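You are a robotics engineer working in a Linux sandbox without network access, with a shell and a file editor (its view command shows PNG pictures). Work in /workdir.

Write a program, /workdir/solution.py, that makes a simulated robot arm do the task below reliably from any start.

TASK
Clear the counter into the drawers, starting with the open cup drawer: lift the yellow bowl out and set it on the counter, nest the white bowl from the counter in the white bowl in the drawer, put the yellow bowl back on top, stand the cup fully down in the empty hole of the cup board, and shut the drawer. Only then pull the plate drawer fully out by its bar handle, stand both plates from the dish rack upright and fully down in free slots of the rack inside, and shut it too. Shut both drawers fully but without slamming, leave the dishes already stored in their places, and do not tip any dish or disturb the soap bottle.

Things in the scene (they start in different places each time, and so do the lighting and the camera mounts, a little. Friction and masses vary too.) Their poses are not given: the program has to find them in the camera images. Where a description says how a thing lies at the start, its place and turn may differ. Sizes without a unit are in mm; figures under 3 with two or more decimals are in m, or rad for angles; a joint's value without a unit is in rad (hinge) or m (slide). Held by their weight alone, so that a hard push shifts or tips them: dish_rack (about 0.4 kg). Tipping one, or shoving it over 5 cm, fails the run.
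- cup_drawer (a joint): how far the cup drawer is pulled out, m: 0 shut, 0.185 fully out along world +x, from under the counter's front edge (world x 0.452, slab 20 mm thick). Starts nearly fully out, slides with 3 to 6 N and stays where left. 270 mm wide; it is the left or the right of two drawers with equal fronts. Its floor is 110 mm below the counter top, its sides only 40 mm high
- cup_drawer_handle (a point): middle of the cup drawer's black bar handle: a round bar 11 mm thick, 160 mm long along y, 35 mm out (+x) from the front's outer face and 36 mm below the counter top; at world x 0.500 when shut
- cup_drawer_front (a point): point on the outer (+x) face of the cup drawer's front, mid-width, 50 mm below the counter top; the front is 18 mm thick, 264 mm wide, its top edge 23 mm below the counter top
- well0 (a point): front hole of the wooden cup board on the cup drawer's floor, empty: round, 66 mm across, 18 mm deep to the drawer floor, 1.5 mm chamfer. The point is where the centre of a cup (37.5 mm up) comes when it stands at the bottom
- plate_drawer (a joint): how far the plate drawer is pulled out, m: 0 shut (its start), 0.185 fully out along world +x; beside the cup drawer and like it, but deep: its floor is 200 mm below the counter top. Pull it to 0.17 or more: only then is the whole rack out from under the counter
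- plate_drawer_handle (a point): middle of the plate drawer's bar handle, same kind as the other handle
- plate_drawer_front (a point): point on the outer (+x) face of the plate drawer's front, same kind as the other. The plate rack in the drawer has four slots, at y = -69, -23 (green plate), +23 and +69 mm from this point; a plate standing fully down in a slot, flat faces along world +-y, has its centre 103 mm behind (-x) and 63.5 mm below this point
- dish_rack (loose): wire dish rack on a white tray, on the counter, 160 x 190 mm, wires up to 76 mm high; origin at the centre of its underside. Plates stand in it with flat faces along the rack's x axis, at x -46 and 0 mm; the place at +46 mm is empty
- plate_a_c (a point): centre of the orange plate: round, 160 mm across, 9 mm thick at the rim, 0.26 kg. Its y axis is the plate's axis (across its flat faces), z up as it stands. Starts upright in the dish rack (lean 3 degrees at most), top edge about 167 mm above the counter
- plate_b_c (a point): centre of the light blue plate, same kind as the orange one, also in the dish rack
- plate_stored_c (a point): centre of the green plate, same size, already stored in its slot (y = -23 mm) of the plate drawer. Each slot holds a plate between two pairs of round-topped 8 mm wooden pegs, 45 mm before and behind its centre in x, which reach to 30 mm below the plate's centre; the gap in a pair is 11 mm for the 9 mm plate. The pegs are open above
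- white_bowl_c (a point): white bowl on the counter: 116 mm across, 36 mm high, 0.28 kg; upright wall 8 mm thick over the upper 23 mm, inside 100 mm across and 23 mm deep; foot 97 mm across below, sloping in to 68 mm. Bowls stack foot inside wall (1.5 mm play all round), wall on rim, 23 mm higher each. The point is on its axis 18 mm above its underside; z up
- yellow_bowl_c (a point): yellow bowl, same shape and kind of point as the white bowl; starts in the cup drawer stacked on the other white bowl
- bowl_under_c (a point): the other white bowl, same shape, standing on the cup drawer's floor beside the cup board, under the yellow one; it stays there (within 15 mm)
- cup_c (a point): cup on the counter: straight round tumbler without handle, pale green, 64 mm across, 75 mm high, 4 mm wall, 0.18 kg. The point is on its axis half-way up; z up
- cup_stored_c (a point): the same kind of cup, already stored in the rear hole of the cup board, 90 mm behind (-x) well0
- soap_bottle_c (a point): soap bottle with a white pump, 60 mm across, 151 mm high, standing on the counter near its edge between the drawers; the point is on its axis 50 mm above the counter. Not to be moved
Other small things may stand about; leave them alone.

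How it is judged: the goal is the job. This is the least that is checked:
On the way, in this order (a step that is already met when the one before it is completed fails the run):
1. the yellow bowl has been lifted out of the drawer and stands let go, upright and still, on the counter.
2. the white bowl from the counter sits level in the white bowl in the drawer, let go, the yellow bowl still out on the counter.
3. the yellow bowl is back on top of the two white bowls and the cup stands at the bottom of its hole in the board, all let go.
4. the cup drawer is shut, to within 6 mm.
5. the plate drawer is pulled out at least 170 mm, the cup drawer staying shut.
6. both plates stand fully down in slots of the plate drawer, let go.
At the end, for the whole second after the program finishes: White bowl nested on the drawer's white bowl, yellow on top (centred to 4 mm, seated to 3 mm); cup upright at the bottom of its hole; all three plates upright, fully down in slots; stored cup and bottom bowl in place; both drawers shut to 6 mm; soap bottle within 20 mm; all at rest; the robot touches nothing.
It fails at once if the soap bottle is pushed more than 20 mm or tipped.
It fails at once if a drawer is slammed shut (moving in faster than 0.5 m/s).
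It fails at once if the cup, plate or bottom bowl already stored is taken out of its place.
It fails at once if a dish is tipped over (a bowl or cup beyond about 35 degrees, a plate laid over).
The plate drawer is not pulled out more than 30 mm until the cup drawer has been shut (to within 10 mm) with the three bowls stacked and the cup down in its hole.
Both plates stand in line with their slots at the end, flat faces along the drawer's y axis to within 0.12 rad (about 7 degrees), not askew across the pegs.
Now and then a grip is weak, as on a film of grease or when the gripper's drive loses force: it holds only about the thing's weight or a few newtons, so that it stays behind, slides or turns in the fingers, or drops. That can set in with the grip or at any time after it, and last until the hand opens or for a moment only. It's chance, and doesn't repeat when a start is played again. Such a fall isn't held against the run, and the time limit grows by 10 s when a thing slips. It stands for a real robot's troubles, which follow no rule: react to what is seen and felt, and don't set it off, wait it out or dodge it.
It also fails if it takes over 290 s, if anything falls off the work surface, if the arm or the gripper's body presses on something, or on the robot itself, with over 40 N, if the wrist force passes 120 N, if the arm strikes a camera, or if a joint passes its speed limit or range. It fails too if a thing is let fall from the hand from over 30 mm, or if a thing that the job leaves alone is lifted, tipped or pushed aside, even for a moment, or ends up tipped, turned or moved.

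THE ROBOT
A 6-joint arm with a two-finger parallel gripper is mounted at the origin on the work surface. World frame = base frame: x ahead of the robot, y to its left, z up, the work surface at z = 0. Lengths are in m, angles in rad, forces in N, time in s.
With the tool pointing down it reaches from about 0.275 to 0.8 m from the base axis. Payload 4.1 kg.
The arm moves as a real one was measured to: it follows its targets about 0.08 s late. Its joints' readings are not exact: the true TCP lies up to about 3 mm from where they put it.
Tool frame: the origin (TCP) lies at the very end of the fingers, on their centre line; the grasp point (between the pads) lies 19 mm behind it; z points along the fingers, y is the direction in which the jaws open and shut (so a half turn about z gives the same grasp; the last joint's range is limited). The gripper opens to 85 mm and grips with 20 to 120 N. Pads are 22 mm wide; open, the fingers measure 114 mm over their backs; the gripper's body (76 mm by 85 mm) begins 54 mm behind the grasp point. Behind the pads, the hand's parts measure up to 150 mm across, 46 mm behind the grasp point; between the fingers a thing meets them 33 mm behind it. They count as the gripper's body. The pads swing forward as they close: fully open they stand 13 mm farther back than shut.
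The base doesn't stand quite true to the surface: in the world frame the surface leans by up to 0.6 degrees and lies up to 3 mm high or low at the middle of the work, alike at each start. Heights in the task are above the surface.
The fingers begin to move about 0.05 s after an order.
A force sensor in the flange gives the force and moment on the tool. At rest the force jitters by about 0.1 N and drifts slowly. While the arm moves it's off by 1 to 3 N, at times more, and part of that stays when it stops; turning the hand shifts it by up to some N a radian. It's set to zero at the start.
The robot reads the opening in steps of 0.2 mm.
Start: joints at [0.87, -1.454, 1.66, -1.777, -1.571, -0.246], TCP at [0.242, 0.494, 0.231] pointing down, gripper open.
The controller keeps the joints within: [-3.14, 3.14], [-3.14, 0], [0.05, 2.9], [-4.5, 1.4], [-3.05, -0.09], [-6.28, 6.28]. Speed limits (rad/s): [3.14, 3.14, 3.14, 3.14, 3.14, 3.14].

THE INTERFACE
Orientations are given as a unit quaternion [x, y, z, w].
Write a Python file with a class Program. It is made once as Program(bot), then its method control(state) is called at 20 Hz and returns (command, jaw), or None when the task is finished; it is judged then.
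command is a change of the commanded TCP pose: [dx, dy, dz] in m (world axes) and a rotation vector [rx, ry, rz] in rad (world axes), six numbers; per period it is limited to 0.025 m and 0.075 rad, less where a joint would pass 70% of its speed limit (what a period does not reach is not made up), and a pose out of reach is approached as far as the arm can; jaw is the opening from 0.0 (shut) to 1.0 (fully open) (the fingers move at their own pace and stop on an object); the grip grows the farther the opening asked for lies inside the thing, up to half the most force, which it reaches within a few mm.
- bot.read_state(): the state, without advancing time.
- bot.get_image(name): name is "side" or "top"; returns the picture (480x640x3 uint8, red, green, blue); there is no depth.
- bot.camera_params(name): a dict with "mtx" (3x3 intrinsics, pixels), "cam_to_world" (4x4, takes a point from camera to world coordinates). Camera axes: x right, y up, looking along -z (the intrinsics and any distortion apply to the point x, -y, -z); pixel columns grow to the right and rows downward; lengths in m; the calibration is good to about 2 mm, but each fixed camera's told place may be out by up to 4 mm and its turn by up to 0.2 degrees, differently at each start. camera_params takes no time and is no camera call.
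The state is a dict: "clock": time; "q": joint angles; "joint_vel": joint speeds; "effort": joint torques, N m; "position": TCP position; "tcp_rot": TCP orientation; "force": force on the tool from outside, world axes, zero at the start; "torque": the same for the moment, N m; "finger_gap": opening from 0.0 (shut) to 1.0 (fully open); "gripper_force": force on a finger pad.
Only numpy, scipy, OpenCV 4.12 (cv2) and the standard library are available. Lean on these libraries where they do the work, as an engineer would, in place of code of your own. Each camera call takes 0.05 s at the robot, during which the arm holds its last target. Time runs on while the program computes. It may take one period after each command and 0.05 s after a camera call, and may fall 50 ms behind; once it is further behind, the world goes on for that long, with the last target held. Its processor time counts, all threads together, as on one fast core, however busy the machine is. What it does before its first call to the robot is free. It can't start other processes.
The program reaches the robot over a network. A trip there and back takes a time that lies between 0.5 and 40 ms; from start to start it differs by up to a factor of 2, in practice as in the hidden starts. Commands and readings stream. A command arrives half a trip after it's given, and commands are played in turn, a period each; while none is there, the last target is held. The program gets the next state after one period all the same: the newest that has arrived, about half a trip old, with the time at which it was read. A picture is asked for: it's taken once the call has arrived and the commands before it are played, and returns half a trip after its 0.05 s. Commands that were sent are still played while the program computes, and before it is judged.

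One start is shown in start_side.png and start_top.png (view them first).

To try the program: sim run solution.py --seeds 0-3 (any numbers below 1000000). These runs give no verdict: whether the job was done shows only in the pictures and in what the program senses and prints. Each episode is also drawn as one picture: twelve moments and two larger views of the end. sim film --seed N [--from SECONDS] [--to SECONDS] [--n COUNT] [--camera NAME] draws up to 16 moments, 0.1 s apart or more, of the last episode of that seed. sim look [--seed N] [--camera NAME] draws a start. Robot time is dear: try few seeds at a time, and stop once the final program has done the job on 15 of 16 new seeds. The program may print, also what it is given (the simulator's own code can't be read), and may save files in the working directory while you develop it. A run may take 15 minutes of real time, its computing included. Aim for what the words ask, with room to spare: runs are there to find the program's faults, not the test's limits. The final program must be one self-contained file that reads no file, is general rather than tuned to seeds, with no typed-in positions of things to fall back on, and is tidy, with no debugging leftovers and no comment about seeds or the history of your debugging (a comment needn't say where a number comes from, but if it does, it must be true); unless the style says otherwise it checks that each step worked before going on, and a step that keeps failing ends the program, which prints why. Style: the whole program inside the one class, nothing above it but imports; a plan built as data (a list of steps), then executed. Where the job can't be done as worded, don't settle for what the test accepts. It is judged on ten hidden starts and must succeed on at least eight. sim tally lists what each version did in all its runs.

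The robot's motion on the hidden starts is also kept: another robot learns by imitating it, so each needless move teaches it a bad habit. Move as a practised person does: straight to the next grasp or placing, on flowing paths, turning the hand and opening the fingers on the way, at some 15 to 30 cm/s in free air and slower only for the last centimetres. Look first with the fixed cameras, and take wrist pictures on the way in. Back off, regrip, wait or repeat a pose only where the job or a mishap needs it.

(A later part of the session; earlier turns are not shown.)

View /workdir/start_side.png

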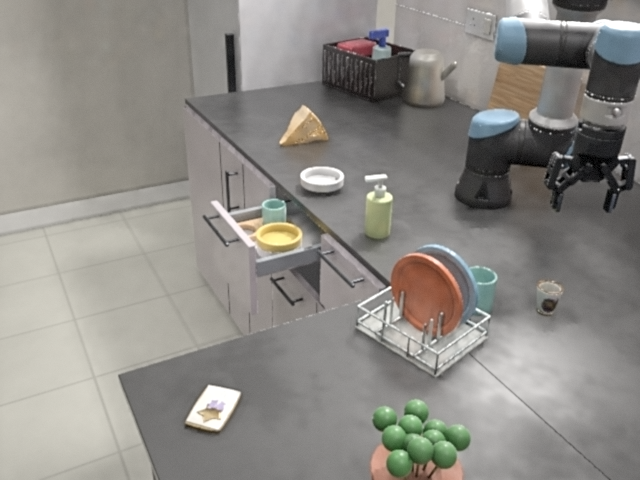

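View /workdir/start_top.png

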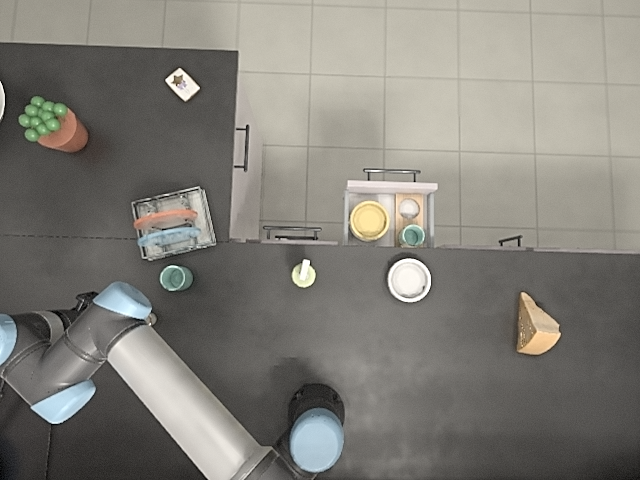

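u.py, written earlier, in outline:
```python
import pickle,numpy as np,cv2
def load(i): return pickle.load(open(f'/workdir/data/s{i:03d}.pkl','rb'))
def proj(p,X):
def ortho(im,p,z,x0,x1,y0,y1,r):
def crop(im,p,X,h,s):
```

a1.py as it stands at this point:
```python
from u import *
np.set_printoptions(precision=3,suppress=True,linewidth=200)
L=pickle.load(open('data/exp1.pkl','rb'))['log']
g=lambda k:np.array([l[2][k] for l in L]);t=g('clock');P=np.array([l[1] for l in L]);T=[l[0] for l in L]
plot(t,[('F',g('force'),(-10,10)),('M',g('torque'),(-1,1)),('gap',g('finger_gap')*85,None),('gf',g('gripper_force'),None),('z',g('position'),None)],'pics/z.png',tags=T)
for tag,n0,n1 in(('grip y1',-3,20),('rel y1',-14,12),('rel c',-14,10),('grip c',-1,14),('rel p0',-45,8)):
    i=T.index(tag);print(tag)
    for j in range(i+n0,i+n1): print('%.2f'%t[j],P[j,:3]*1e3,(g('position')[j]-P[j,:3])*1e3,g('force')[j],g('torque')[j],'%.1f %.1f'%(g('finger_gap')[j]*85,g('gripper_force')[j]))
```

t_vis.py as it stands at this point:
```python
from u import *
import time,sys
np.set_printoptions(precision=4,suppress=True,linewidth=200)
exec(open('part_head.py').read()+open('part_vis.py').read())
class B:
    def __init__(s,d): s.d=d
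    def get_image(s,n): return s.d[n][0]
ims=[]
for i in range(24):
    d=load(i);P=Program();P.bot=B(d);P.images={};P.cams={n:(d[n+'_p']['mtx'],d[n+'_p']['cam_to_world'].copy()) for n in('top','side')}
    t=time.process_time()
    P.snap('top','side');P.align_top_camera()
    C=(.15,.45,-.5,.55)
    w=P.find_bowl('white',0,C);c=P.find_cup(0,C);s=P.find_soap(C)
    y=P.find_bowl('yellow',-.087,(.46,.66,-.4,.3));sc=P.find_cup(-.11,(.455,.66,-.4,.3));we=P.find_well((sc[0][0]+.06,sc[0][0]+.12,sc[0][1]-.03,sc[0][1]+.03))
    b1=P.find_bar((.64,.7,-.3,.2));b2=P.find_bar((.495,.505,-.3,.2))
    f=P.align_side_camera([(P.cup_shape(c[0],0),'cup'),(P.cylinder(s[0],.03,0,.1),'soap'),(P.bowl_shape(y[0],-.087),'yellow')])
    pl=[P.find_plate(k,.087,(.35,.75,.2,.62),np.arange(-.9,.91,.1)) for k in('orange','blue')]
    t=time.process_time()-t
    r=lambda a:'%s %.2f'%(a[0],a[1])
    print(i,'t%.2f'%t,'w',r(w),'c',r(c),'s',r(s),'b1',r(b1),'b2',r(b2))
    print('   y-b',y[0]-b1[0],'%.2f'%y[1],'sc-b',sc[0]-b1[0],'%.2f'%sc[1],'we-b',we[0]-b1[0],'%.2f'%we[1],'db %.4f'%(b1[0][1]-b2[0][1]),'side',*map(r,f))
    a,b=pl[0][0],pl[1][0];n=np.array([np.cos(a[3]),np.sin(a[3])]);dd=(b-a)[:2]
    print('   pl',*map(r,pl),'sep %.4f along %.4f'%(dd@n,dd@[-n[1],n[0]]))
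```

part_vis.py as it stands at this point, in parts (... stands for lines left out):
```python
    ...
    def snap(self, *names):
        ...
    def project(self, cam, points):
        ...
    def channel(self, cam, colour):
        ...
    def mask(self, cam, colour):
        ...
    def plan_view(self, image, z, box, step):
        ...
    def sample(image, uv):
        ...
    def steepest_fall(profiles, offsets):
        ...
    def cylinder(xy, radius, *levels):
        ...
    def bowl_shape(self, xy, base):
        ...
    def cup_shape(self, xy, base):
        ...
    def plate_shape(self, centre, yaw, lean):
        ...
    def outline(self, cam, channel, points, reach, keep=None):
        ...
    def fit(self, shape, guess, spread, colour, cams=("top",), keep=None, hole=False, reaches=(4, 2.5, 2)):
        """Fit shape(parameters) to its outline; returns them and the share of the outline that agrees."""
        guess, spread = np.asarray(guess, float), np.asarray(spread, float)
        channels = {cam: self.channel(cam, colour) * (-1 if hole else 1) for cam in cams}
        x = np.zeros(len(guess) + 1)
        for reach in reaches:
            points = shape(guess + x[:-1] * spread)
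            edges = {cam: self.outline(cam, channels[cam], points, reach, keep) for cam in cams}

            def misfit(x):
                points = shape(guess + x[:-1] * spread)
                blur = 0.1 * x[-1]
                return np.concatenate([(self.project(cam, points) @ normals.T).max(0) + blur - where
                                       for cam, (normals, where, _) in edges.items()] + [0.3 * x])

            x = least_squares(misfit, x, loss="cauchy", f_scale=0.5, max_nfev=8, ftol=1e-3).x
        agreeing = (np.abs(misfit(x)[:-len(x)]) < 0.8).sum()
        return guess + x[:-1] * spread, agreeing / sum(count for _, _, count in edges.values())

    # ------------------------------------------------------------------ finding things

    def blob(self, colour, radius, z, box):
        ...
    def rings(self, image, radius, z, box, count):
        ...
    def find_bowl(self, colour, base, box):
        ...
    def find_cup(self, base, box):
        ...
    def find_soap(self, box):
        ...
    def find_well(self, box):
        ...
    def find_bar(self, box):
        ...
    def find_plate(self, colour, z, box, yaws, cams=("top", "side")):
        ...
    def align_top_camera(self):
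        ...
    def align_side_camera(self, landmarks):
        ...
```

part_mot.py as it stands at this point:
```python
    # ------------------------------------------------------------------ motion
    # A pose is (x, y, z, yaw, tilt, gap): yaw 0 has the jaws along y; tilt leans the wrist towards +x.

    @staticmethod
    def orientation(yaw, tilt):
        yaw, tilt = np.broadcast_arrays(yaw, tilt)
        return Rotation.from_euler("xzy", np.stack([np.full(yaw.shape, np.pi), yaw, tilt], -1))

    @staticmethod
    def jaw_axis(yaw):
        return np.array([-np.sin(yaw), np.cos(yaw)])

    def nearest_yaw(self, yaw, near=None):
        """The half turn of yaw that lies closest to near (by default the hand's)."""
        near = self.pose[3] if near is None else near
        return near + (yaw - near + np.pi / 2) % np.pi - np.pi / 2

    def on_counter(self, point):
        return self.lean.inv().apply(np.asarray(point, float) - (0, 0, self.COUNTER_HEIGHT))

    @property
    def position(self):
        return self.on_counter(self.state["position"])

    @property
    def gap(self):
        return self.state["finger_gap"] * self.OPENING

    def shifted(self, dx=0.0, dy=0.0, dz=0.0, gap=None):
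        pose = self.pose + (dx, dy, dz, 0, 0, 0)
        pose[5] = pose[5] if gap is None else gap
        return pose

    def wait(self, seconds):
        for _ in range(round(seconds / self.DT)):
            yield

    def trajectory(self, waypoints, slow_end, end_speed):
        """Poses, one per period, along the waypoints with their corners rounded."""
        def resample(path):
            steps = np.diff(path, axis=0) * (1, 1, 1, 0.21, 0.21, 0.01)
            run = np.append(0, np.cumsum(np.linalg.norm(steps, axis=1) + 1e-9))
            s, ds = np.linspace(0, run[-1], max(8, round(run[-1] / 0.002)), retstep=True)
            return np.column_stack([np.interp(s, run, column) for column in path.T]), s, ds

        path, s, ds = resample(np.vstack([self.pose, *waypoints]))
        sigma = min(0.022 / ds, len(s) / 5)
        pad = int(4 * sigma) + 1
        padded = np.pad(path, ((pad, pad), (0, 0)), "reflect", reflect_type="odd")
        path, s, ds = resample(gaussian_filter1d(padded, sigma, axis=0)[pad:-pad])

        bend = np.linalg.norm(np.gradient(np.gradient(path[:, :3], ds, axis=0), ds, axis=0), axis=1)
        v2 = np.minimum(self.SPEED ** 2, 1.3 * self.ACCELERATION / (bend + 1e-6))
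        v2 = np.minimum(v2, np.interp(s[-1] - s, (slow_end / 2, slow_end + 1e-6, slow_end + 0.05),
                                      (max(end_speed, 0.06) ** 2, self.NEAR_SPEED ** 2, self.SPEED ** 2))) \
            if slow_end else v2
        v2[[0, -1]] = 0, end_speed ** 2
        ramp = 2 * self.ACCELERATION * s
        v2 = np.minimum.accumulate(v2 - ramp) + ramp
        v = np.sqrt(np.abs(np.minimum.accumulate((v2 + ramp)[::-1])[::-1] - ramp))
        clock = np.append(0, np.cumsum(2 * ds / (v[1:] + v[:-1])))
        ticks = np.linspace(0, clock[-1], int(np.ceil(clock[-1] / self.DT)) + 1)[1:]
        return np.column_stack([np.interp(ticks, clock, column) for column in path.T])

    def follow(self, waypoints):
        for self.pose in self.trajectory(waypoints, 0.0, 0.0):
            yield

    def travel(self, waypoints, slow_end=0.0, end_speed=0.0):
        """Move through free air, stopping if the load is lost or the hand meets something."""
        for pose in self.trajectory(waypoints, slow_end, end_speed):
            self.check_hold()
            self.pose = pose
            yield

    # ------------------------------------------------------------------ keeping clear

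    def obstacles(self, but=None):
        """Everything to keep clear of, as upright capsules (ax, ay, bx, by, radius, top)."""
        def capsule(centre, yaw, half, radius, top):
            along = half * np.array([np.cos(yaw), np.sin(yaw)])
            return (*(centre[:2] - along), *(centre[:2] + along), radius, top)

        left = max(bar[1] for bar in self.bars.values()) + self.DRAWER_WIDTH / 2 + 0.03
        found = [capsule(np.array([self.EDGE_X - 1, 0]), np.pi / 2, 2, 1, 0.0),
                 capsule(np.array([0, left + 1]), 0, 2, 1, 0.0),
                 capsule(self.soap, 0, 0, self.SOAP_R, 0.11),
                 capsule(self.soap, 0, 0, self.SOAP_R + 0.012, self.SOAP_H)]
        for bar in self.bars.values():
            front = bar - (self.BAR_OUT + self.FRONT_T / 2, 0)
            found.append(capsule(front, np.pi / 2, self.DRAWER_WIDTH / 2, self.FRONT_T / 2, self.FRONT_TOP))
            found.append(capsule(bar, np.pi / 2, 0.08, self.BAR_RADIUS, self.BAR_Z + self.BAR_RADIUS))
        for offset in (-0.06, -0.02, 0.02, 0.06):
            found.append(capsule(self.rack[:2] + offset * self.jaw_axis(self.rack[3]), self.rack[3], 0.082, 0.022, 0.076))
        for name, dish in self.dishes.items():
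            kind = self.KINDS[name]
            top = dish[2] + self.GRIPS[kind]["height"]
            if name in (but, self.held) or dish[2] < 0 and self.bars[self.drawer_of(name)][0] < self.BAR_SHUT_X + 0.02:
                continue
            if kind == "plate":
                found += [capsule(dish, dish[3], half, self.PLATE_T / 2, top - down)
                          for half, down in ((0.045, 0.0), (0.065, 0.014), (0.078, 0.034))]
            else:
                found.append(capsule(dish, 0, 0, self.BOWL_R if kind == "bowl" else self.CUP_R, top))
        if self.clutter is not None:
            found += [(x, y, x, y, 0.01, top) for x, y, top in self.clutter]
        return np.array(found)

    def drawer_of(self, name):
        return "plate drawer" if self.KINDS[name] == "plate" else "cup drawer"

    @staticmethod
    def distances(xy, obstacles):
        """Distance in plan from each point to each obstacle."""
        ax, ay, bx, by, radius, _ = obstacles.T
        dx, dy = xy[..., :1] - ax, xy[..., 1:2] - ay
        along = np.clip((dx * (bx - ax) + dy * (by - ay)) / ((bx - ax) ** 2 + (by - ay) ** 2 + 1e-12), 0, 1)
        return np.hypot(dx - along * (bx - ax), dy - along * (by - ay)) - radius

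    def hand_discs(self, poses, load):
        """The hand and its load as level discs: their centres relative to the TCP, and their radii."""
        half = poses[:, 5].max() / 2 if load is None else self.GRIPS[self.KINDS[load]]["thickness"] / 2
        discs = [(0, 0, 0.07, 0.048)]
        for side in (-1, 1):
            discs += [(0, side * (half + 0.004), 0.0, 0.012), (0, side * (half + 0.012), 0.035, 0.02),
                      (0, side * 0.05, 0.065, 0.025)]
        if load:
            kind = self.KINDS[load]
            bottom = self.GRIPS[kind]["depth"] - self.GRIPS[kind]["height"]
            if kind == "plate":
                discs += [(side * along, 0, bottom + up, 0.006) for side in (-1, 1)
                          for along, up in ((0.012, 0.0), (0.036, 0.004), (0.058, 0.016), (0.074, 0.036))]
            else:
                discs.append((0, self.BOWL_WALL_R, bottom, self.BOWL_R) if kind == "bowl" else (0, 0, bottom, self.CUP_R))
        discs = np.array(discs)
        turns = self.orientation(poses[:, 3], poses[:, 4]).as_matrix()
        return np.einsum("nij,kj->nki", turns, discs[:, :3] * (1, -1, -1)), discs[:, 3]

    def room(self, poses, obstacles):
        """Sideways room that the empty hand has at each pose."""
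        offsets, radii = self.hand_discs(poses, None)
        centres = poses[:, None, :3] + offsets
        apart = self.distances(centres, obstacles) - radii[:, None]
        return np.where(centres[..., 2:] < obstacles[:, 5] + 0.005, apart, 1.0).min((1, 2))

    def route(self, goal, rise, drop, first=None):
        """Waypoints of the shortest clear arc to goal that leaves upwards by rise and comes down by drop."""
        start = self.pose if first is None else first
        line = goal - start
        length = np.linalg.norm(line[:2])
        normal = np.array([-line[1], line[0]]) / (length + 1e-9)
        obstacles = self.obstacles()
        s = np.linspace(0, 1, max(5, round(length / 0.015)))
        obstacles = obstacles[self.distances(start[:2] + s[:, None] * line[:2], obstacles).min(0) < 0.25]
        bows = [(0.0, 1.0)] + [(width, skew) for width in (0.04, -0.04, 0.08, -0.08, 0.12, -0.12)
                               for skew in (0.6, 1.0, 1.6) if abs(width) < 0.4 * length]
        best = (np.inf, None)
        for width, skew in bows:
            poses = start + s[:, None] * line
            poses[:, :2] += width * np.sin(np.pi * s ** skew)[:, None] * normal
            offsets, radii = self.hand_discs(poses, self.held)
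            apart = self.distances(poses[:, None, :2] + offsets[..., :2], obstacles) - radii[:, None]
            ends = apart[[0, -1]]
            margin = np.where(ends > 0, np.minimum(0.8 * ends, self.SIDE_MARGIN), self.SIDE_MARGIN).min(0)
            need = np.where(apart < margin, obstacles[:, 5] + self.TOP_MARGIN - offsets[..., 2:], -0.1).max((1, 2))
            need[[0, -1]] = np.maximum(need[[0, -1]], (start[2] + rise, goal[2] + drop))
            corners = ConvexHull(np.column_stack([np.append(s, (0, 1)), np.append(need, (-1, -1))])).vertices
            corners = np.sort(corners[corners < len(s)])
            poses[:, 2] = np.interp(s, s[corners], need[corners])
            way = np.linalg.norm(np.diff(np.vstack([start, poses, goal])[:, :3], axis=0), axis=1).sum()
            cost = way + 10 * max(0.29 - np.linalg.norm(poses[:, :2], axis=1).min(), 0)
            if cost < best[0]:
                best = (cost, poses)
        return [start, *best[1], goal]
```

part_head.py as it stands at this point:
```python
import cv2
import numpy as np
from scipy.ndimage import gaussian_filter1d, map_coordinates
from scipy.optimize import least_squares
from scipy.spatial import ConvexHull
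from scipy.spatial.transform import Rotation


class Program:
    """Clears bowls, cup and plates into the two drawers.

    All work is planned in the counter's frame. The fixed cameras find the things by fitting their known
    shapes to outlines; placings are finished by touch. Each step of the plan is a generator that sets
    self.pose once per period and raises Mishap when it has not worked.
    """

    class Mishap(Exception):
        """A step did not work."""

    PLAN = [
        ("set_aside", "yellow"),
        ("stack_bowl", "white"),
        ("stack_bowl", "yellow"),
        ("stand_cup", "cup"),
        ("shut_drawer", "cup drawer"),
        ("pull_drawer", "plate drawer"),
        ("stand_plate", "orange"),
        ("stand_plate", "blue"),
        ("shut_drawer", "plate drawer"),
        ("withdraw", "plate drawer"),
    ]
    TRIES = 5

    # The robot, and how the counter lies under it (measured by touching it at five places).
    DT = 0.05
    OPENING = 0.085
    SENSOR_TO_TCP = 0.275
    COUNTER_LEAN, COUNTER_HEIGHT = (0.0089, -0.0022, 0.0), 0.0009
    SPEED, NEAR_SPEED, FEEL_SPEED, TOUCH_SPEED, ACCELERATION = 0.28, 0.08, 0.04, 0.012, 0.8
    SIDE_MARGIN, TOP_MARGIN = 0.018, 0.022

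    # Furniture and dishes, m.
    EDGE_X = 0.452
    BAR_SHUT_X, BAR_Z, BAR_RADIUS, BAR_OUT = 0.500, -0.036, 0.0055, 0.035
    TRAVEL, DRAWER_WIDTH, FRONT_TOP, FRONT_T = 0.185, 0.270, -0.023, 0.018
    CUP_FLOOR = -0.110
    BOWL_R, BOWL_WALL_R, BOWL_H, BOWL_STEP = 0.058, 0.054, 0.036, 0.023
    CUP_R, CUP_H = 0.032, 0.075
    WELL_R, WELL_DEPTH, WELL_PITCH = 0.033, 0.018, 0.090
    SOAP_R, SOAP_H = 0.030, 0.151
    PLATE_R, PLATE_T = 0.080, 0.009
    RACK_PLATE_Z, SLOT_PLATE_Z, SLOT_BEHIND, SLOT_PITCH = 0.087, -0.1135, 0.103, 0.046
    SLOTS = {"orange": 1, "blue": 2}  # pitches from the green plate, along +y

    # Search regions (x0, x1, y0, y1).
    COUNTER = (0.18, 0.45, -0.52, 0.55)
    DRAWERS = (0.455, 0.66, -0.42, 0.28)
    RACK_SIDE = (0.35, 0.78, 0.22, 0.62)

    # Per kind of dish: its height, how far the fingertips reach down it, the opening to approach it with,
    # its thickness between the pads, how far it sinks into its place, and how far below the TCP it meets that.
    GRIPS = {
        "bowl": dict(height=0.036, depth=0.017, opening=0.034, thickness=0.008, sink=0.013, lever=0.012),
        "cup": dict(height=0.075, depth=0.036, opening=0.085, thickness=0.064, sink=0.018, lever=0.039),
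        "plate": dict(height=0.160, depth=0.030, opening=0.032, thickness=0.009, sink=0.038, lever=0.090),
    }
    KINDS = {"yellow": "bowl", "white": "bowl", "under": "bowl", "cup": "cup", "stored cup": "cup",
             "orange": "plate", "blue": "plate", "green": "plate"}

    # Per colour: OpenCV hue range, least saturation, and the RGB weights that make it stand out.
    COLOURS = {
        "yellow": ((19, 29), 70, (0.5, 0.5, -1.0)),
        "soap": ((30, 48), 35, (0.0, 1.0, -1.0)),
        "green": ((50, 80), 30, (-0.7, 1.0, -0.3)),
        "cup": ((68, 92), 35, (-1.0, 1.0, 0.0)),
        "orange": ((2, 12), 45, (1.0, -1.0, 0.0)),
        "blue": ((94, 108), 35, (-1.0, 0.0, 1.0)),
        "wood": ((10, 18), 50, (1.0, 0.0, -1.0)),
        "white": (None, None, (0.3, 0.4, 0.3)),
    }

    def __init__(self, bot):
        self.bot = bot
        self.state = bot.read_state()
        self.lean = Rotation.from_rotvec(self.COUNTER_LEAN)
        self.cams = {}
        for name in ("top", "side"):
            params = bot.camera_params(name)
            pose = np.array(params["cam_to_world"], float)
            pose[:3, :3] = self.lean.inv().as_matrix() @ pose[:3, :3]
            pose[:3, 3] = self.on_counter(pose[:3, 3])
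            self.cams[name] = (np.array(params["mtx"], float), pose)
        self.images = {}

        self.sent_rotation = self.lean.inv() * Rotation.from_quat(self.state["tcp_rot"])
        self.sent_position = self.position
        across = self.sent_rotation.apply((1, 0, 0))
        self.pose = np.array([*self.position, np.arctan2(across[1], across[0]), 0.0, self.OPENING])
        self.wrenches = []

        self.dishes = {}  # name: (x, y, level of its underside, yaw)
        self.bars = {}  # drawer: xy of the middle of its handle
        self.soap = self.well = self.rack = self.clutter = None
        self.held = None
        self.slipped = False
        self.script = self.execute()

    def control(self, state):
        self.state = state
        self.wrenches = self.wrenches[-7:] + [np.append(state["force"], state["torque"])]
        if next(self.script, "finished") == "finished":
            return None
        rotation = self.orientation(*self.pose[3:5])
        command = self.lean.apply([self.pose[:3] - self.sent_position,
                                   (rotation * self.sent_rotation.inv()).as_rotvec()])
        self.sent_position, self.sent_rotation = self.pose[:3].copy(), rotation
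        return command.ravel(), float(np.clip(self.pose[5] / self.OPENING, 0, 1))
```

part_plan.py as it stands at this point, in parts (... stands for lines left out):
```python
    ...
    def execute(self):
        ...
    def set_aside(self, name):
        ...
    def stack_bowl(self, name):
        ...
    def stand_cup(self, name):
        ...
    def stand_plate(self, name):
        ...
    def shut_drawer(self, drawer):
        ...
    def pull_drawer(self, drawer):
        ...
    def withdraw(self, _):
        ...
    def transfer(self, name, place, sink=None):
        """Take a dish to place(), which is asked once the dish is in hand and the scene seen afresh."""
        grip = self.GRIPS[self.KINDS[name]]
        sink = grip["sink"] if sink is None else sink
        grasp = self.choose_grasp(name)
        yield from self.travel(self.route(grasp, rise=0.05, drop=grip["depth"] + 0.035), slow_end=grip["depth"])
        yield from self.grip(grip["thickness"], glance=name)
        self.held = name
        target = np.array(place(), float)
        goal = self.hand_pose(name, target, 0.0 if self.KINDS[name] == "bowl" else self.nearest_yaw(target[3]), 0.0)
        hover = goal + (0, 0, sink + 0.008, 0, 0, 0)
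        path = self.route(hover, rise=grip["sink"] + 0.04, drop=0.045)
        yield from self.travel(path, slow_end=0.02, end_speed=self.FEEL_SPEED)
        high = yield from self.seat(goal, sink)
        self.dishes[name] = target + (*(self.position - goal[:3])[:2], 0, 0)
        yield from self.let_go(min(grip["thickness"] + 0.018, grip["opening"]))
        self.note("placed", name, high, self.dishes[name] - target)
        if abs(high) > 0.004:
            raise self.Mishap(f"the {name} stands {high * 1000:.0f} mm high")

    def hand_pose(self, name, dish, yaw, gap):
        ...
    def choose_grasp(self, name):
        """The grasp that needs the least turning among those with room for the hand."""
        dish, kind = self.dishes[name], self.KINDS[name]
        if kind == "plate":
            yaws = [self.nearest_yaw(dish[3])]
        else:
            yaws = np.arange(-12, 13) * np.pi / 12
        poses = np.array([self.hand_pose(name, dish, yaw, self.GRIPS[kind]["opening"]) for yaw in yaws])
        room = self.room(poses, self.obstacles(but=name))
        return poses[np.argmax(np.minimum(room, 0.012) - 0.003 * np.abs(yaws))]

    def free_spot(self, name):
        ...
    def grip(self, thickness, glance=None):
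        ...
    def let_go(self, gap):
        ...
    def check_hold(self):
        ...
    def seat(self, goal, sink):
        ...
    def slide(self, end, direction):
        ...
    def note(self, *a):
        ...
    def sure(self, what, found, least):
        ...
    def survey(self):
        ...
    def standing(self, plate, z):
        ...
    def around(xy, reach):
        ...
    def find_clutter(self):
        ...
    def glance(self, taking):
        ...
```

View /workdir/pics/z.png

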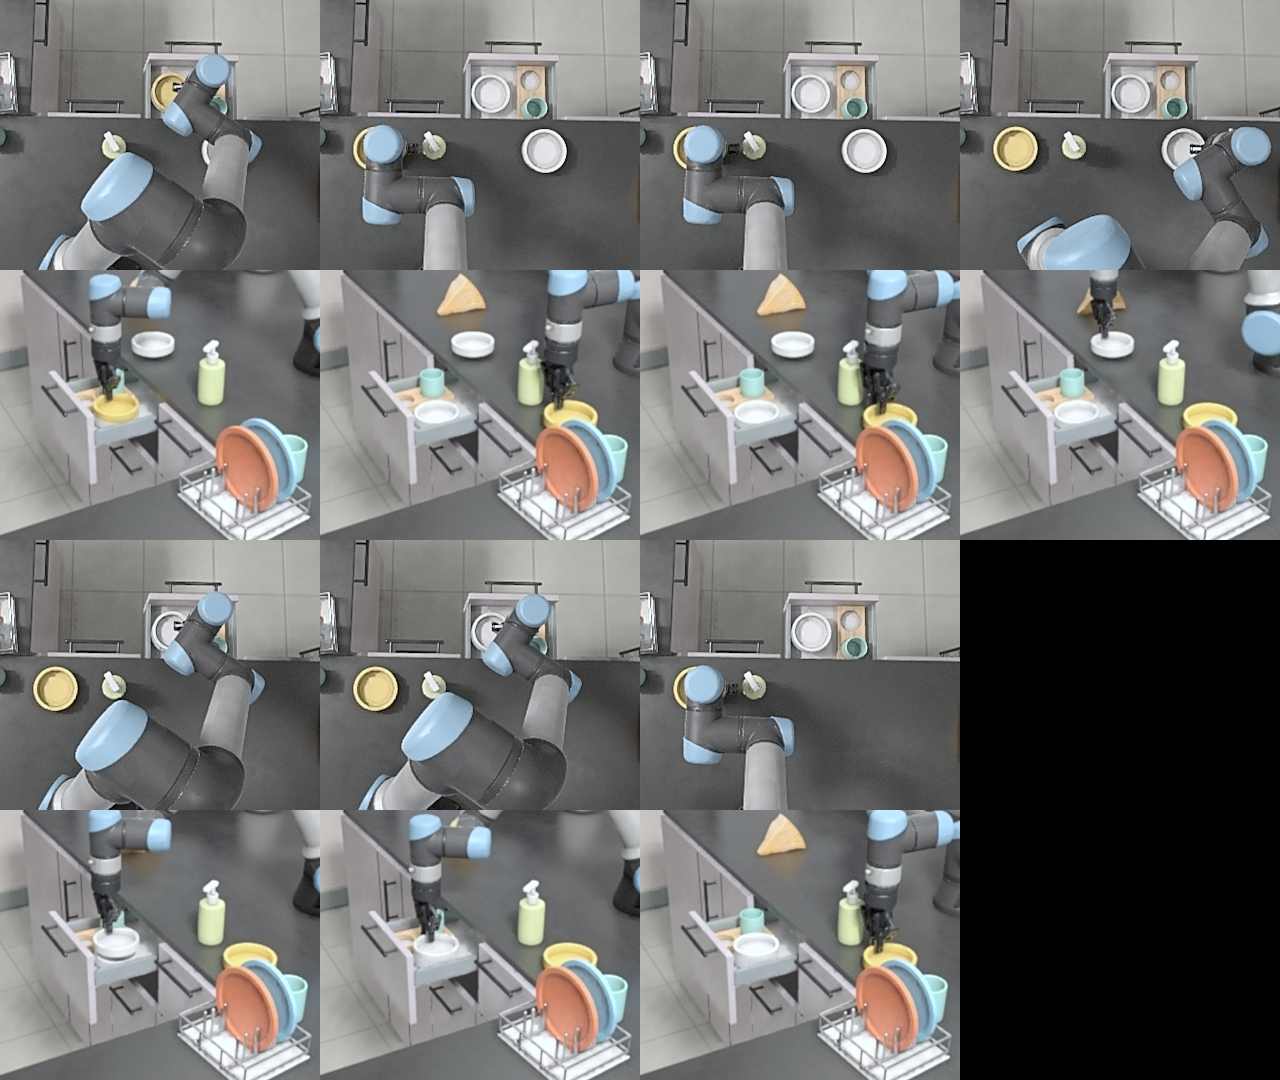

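```bash
cd /workdir; cat > lib.py <<'E'
from u import *
import sys,time
np.set_printoptions(precision=4,suppress=True,linewidth=200,legacy='1.25')
exec(''.join(open(f'/workdir/part_{k}.py').read() for k in('head','plan','mot','vis')))
class B:
    def __init__(s,d): s.d=d
    def get_image(s,n): return s.d[n][0]
    def read_state(s): return s.d['state']
    def camera_params(s,n): return s.d[n+'_p']
def draw(P,cam,shapes,X,h=50,s=5):
    u,v=np.round(P.project(cam,X)).astype(int)
    im=cv2.resize(cv2.getRectSubPix(cv2.convertScaleAbs(P.images[cam]),(2*h,2*h),(u+.5,v+.5)),None,fx=s,fy=s,interpolation=cv2.INTER_CUBIC)
    for k,pts in enumerate(shapes):
        q=((P.project(cam,pts)-[u+1-h,v+1-h]+.5)*s-.5).astype(np.float32)
        cv2.polylines(im,[cv2.convexHull(q).astype(np.int32)],True,[(255,0,0),(0,255,0),(0,0,255)][k%3],1)
    return im
E
cat > e4.py <<'E'
from lib import *
R=[]
for i in (23,12):
    P=Program(B(load(i)));f=P.fit;G=[]
    def fit(shape,guess,*a,**k):
        r=f(shape,guess,*a,**k)
        if len(guess)==5: print(np.array(guess),r);G.append([shape(np.array(guess)),shape(r[0])])
        return r
    P.fit=fit
    try:P.survey()
    except Exception as e:print(e)
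    g=G[1] if i==23 else G[0]
    R+=[draw(P,c,g,g[0].mean(0),55,4) for c in('top','side')]
cv2.imwrite('pics/z.png',np.hstack(R)[...,::-1])
E
python3 e4.py
```

View /workdir/pics/z.png

```text
[ 0.482  0.44   0.087 -0.1    0.   ] (array([ 0.4822,  0.4407,  0.0864, -0.1123, -0.0185]), 0.8164556962025317)
[ 0.526  0.432  0.087 -0.2    0.   ] (array([ 0.5256,  0.434 ,  0.0943, -0.1153, -0.0101]), 0.02976190476190476)
the blue plate cannot be found
[0.534 0.424 0.087 0.    0.   ] (array([ 0.5371,  0.429 ,  0.0931,  0.0045, -0.0011]), 0.38235294117647056)
[0.49  0.424 0.087 0.    0.   ] (array([ 0.4885,  0.4257,  0.088 , -0.0084,  0.0046]), 0.71875)
```

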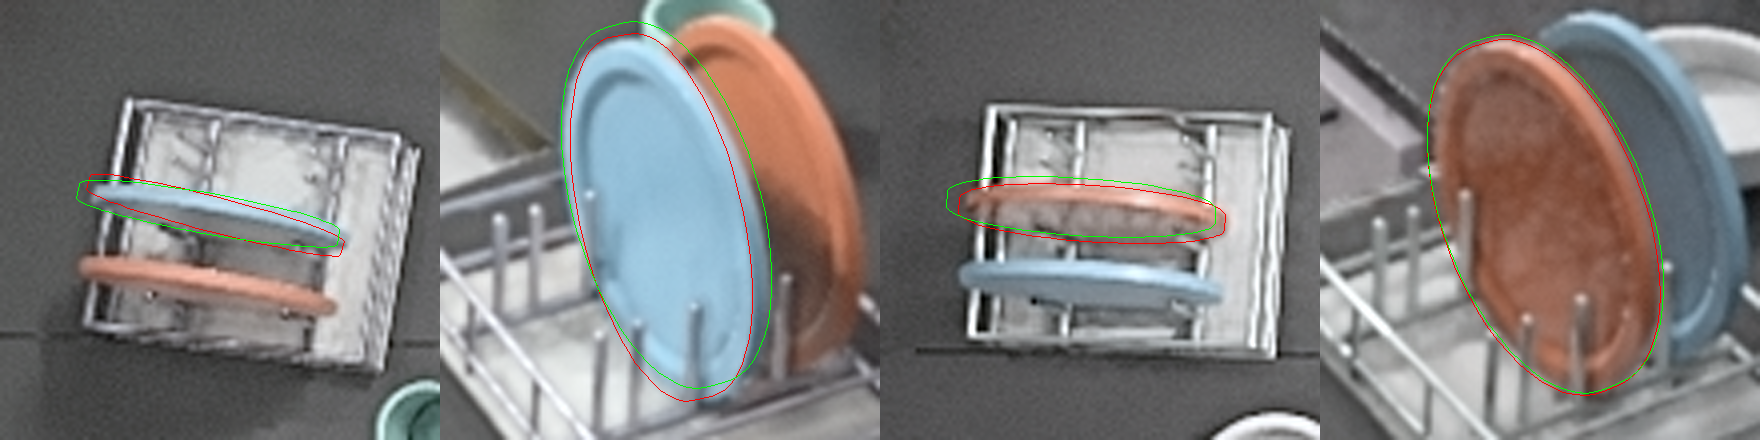

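```bash
cd /workdir; cat > ed.py <<'E'
def sub(f,*pairs):
    s=open(f).read()
    for a,b in zip(pairs[::2],pairs[1::2]):
        assert s.count(a)==1,(f,s.count(a),a)
        s=s.replace(a,b)
    open(f,'w').write(s)
def between(f,a,b,new):
    s=open(f).read();i=s.index(a);j=s.index(b,i) if b else len(s)
    open(f,'w').write(s[:i]+new+s[j:])
E
python3 - <<'E'
from ed import *
sub('part_vis.py','x = least_squares(misfit, x, loss="cauchy", f_scale=0.5, max_nfev=8, ftol=1e-3).x','''loss = "cauchy" if reach == reaches[-1] else "soft_l1"
            x = least_squares(misfit, x, loss=loss, f_scale=0.6, max_nfev=25, ftol=1e-3).x''')
sub('part_mot.py','''        best = (np.inf, None)
        for width, skew in bows:
            poses = start + s[:, None] * line
''','''        turn_starts = (0.0, 0.3, 0.5) if self.held and abs(line[3]) > 0.5 else (0.0,)
        best = (np.inf, None)
        for (width, skew), turn_start in product(bows, turn_starts):
            poses = start + s[:, None] * line
            poses[:, 3] = np.interp(s, (turn_start, 1), (start[3], goal[3]))
''','''            way = np.linalg.norm(np.diff(np.vstack([start, poses, goal])[:, :3], axis=0), axis=1).sum()
''','''            way = np.linalg.norm(np.diff(np.vstack([start, poses, goal]), axis=0) * self.METRIC, axis=1).sum()
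''','* (1, 1, 1, 0.21, 0.21, 0.01)','* self.METRIC')
sub('part_head.py','import cv2\n','from itertools import product\n\nimport cv2\n','    SIDE_MARGIN,','    METRIC = (1, 1, 1, 0.21, 0.21, 0.01)  # path length per unit of each part of a pose\n    SIDE_MARGIN,')
sub('part_plan.py','np.minimum(room, 0.012)','np.minimum(room, 0.008)','self.route(grasp, rise=0.05,','self.route(grasp, rise=0.0,')
sub('mock.py','go(gr,.05','go(gr,.0')
E
python3 mock.py 0 24; cat > e5.py <<'E'
from lib import *
for i in range(24):
    P=Program(B(load(i)));f=P.fit;G=[]
    def fit(shape,guess,*a,**k):
        r=f(shape,guess,*a,**k);G.append(r);return r
    P.fit=fit;P.note=lambda *a:G.append((0,a[1][0][1]))or G.append((0,a[1][1][1])) if a[0]=='bars' else 0
    P.survey();a,b=P.dishes['orange'],P.dishes['blue'];d=b-a
    print(i,' '.join('%.2f'%g[1] for g in G),'| sep %.1f along %.1f dyaw %.3f z %.1f %.1f'%(d[:2]@P.jaw_axis(a[3])*1e3,d[:2]@P.jaw_axis(a[3]+np.pi/2)*1e3,d[3],G[-2][0][2]*1e3,G[-1][0][2]*1e3),P.well-P.dishes['under'][:2])
E
python3 e5.py
```

View /workdir/pics/z.png

```text
0 t0.30 route0.016 T30 96 225 [yellow y0.00 r12] 115 107 [white y0.00 r77] 115 96 [yellow y0.00 r43] 115 96 [cup y0.00 r98] 87 195 [orange y1.58 r9] 227 196 [blue y1.59 r371] 228
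1 t0.25 route0.021 T30 95 224 [yellow y0.00 r11] 76 67 [white y0.00 r38] 76 64 [yellow y0.00 r22] 65 104 [cup y0.00 r145] 90 195 [orange y1.35 r9] 227 195 [blue y1.35 r358] 227
2 t0.25 route0.011 T30 92 225 [yellow y0.00 r11] 77 67 [white y0.00 r135] 66 64 [yellow y0.00 r74] 66 106 [cup y0.00 r33] 93 194 [orange y1.70 r9] 227 195 [blue y1.69 r321] 227
3 t0.26 route0.021 T32 99 224 [yellow y0.00 r8] 107 69 [white y0.00 r133] 68 65 [yellow y0.00 r31] 107 103 [cup y0.00 r93] 92 195 [orange y1.62 r9] 227 192 [blue y1.62 r294] 227
4 t0.26 route0.010 T30 91 225 [yellow y0.00 r12] 78 67 [white y0.00 r111] 67 64 [yellow y0.00 r72] 67 107 [cup y0.00 r137] 102 194 [orange y1.57 r10] 228 196 [blue y-1.57 r310] 228
5 t0.26 route0.019 T32 96 224 [yellow y0.00 r10] 115 102 [white y0.00 r69] 68 107 [yellow y0.00 r33] 115 101 [cup y0.00 r93] 90 192 [orange y1.76 r9] 265 195 [blue y1.75 r293] 227
6 t0.24 route0.019 T31 93 224 [yellow y0.00 r11] 76 68 [white y0.00 r68] 116 64 [yellow y0.00 r89] 65 103 [cup y0.00 r95] 92 194 [orange y1.53 r10] 227 195 [blue y1.53 r408] 227
7 t0.23 route0.019 T32 8 224 [yellow y0.00 r13] 78 107 [white y0.00 r83] 102 66 [yellow y0.00 r79] 67 104 [cup y0.00 r324] 92 195 [orange y1.58 r8] 227 194 [blue y1.58 r272] 227
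8 t0.24 route0.019 T30 89 224 [yellow y0.00 r10] 107 67 [white y0.00 r43] 67 65 [yellow y0.00 r25] 107 104 [cup y0.00 r136] 90 195 [orange y1.41 r9] 227 195 [blue y1.42 r317] 227
9 t0.24 route0.020 T32 92 224 [yellow y0.00 r8] 79 67 [white y0.00 r42] 76 65 [yellow y0.00 r33] 67 104 [cup y0.00 r99] 92 195 [orange y1.56 r9] 227 195 [blue y1.56 r391] 227
10 t0.25 route0.021 T33 93 224 [yellow y0.00 r12] 106 165 [white y0.00 r112] 68 65 [yellow y0.00 r29] 66 103 [cup y0.00 r20] 91 195 [orange y1.33 r11] 227 195 [blue y1.32 r416] 227
11 t0.25 route0.009 T29 91 225 [yellow y0.00 r9] 76 107 [white y0.00 r88] 116 65 [yellow y0.00 r60] 65 103 [cup y0.00 r109] 88 195 [orange y1.62 r9] 227 197 [blue y1.62 r364] 228
12 t0.25 route0.015 T30 85 225 [yellow y0.00 r12] 78 102 [white y0.00 r95] 68 65 [yellow y0.00 r29] 66 99 [cup y0.00 r162] 89 195 [orange y1.57 r11] 227 196 [blue y1.57 r397] 227
13 t0.25 route0.020 T30 92 224 [yellow y0.00 r14] 78 68 [white y0.00 r48] 76 65 [yellow y0.00 r29] 67 102 [cup y0.00 r168] 91 192 [orange y1.82 r10] 227 195 [blue y1.83 r344] 227
14 t0.26 route0.009 T30 4 225 [yellow y0.00 r13] 76 68 [white y0.00 r200] 67 65 [yellow y0.00 r142] 65 103 [cup y0.00 r119] 107 196 [orange y1.34 r9] 227 196 [blue y1.33 r332] 227
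15 t0.26 route0.016 T29 88 225 [yellow y0.00 r11] 75 107 [white y0.00 r152] 68 65 [yellow y0.00 r81] 64 101 [cup y0.00 r108] 90 195 [orange y2.17 r10] 247 195 [blue y2.16 r395] 227
16 t0.25 route0.020 T31 90 224 [yellow y0.00 r11] 76 172 [white y0.00 r122] 68 64 [yellow y0.00 r33] 65 103 [cup y0.00 r101] 91 195 [orange y1.52 r9] 227 194 [blue y1.52 r342] 227
17 t0.26 route0.010 T30 3 225 [yellow y0.00 r10] 76 68 [white y0.00 r200] 67 65 [yellow y0.00 r108] 65 103 [cup y0.00 r102] 93 194 [orange y1.73 r9] 228 197 [blue y1.73 r342] 228
18 t0.25 route0.009 T28 89 225 [yellow y0.00 r11] 76 67 [white y0.00 r119] 76 64 [yellow y0.00 r71] 64 103 [cup y0.00 r83] 107 194 [orange y1.38 r9] 227 196 [blue y1.39 r316] 227
19 t0.24 route0.019 T32 80 224 [yellow y0.00 r12] 76 102 [white y0.00 r129] 68 64 [yellow y0.00 r30] 65 104 [cup y0.00 r90] 92 194 [orange y1.58 r8] 227 192 [blue y1.60 r324] 227
20 t0.25 route0.019 T31 87 224 [yellow y0.00 r13] 76 68 [white y0.00 r47] 114 64 [yellow y0.00 r48] 65 104 [cup y0.00 r78] 92 193 [orange y1.63 r9] 227 194 [blue y1.64 r330] 227
21 t0.24 route0.009 T30 96 225 [yellow y0.00 r14] 82 67 [white y0.00 r135] 66 64 [yellow y0.00 r67] 67 103 [cup y0.00 r67] 134 194 [orange y1.55 r9] 227 196 [blue y1.56 r300] 227
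22 t0.24 route0.010 T28 96 225 [yellow y0.00 r11] 76 69 [white y0.00 r47] 68 64 [yellow y0.00 r95] 65 99 [cup y0.00 r130] 90 193 [orange y1.80 r8] 227 196 [blue y1.81 r300] 228
23 t0.24 route0.023 T33 99 225 [yellow y0.00 r13] 78 68 [white y0.00 r71] 77 66 [yellow y0.00 r77] 67 103 [cup y0.00 r31] 90 195 [orange y1.46 r12] 227 195 [blue y1.49 r379] 227
0 0.86 0.77 0.28 0.88 0.48 0.69 0.61 0.10 0.43 0.99 0.84 0.69 0.67 0.93 | sep 45.8 along 0.1 dyaw 0.013 z 88.3 86.7 [ 0.0426 -0.1262]
1 0.62 0.95 0.24 0.83 0.60 0.56 0.76 0.51 0.05 1.00 0.61 0.77 0.82 0.95 | sep 45.6 along -0.5 dyaw -0.005 z 87.1 86.0 [ 0.0417 -0.1245]
2 0.76 1.00 0.33 0.80 0.72 0.87 0.40 0.11 0.35 0.54 0.75 0.70 0.86 0.72 | sep -46.3 along 0.1 dyaw -0.005 z 89.8 88.3 [ 0.0439 -0.1263]
3 0.60 1.00 0.37 0.90 0.73 0.71 0.82 0.51 0.18 0.99 0.40 0.81 0.92 0.79 | sep -45.9 along 1.3 dyaw 0.001 z 86.4 87.3 [ 0.0446 -0.123 ]
4 0.81 0.97 0.15 0.90 0.58 0.76 0.91 0.11 0.31 0.91 0.73 0.64 0.89 0.80 | sep -46.8 along -1.9 dyaw 0.003 z 87.3 85.8 [ 0.041  -0.1242]
5 0.72 1.00 0.29 0.86 0.52 0.74 0.73 0.51 0.19 0.70 0.23 0.71 0.91 0.82 | sep -45.5 along 0.0 dyaw -0.008 z 86.4 86.7 [ 0.0449 -0.1264]
6 0.82 0.91 0.23 0.80 0.56 0.76 0.70 0.46 0.20 0.94 0.52 0.69 0.96 0.80 | sep -47.0 along -0.6 dyaw -0.004 z 88.2 86.6 [ 0.0429 -0.1252]
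7 0.86 0.91 0.16 1.00 0.48 0.75 0.54 0.51 0.31 0.97 0.05 0.73 0.82 0.75 | sep -45.5 along 0.2 dyaw 0.004 z 86.7 87.9 [ 0.0414 -0.1269]
8 0.60 1.00 0.24 0.72 0.82 0.76 0.47 0.24 0.18 0.76 0.45 0.79 0.89 0.73 | sep -46.3 along -2.4 dyaw 0.008 z 83.8 83.7 [ 0.0445 -0.1261]
9 0.75 0.89 0.21 0.98 0.47 0.74 0.62 0.51 0.01 0.99 0.59 0.65 0.94 0.80 | sep -46.5 along -2.5 dyaw -0.007 z 91.7 89.8 [ 0.0437 -0.1226]
10 0.82 0.90 0.16 0.73 0.38 0.78 0.84 0.45 0.04 0.32 0.65 0.75 0.93 0.79 | sep -48.0 along -2.7 dyaw -0.005 z 86.8 86.0 [ 0.0435 -0.1277]
11 0.49 0.87 0.30 0.84 0.67 0.65 0.76 0.08 0.36 0.97 0.81 0.69 0.72 0.83 | sep 45.8 along 0.4 dyaw 0.001 z 89.4 89.2 [ 0.0433 -0.1227]
12 0.71 1.00 0.32 0.81 0.25 0.69 0.78 0.09 0.50 0.91 0.79 0.74 0.45 0.72 | sep -48.3 along -3.7 dyaw -0.005 z 93.7 88.7 [ 0.0411 -0.1243]
13 0.83 0.95 0.26 0.98 0.38 0.80 0.78 0.35 0.16 0.99 0.26 0.72 0.84 0.85 | sep 46.7 along -0.1 dyaw 0.004 z 87.6 87.4 [ 0.0423 -0.1291]
14 0.80 0.75 0.27 0.92 0.56 0.46 0.47 0.12 0.51 0.91 0.85 0.60 0.84 0.88 | sep 45.8 along -0.4 dyaw -0.010 z 87.6 87.5 [ 0.041  -0.1257]
15 0.65 1.00 0.25 0.92 0.43 0.37 0.87 0.09 0.51 0.96 0.88 0.68 0.93 0.76 | sep -46.8 along 0.0 dyaw -0.001 z 86.7 85.1 [ 0.047  -0.1298]
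16 0.94 1.00 0.29 0.98 0.69 0.80 0.62 0.48 0.22 0.91 0.42 0.69 0.76 0.94 | sep 46.1 along 0.1 dyaw -0.000 z 86.7 88.2 [ 0.0455 -0.1282]
17 0.87 1.00 0.29 0.82 0.43 0.80 0.61 0.08 0.37 0.96 0.95 0.69 0.97 0.80 | sep -45.7 along -0.8 dyaw 0.001 z 87.4 87.3 [ 0.0421 -0.1238]
18 0.83 0.99 0.27 0.69 0.76 0.70 0.89 0.09 0.51 0.98 0.72 0.74 0.94 0.78 | sep -45.6 along 0.8 dyaw 0.013 z 86.0 87.5 [ 0.0421 -0.1248]
19 0.90 0.99 0.20 1.00 0.52 0.78 0.84 0.45 0.30 0.93 0.30 0.72 0.86 0.76 | sep -44.9 along 0.5 dyaw 0.013 z 86.4 87.6 [ 0.0436 -0.1272]
20 0.89 0.97 0.23 0.84 0.43 0.73 0.64 0.25 0.16 0.94 0.07 0.86 0.89 0.76 | sep -45.6 along -0.9 dyaw 0.012 z 85.3 86.7 [ 0.0418 -0.1273]
21 0.78 0.91 0.23 0.97 0.48 0.75 0.58 0.12 0.37 0.96 0.72 0.63 0.85 0.80 | sep -45.7 along -0.7 dyaw 0.009 z 86.4 87.0 [ 0.0395 -0.1259]
22 0.88 1.00 0.36 1.00 0.42 0.68 0.46 0.09 0.24 0.99 0.87 0.77 0.91 0.76 | sep -45.4 along -1.0 dyaw 0.006 z 85.6 86.5 [ 0.0432 -0.1263]
23 0.82 0.83 0.26 0.95 0.52 0.80 0.71 0.50 0.02 0.34 0.65 0.70 0.83 0.83 | sep 48.5 along 3.6 dyaw 0.028 z 87.2 94.2 [ 0.0411 -0.1267]
```

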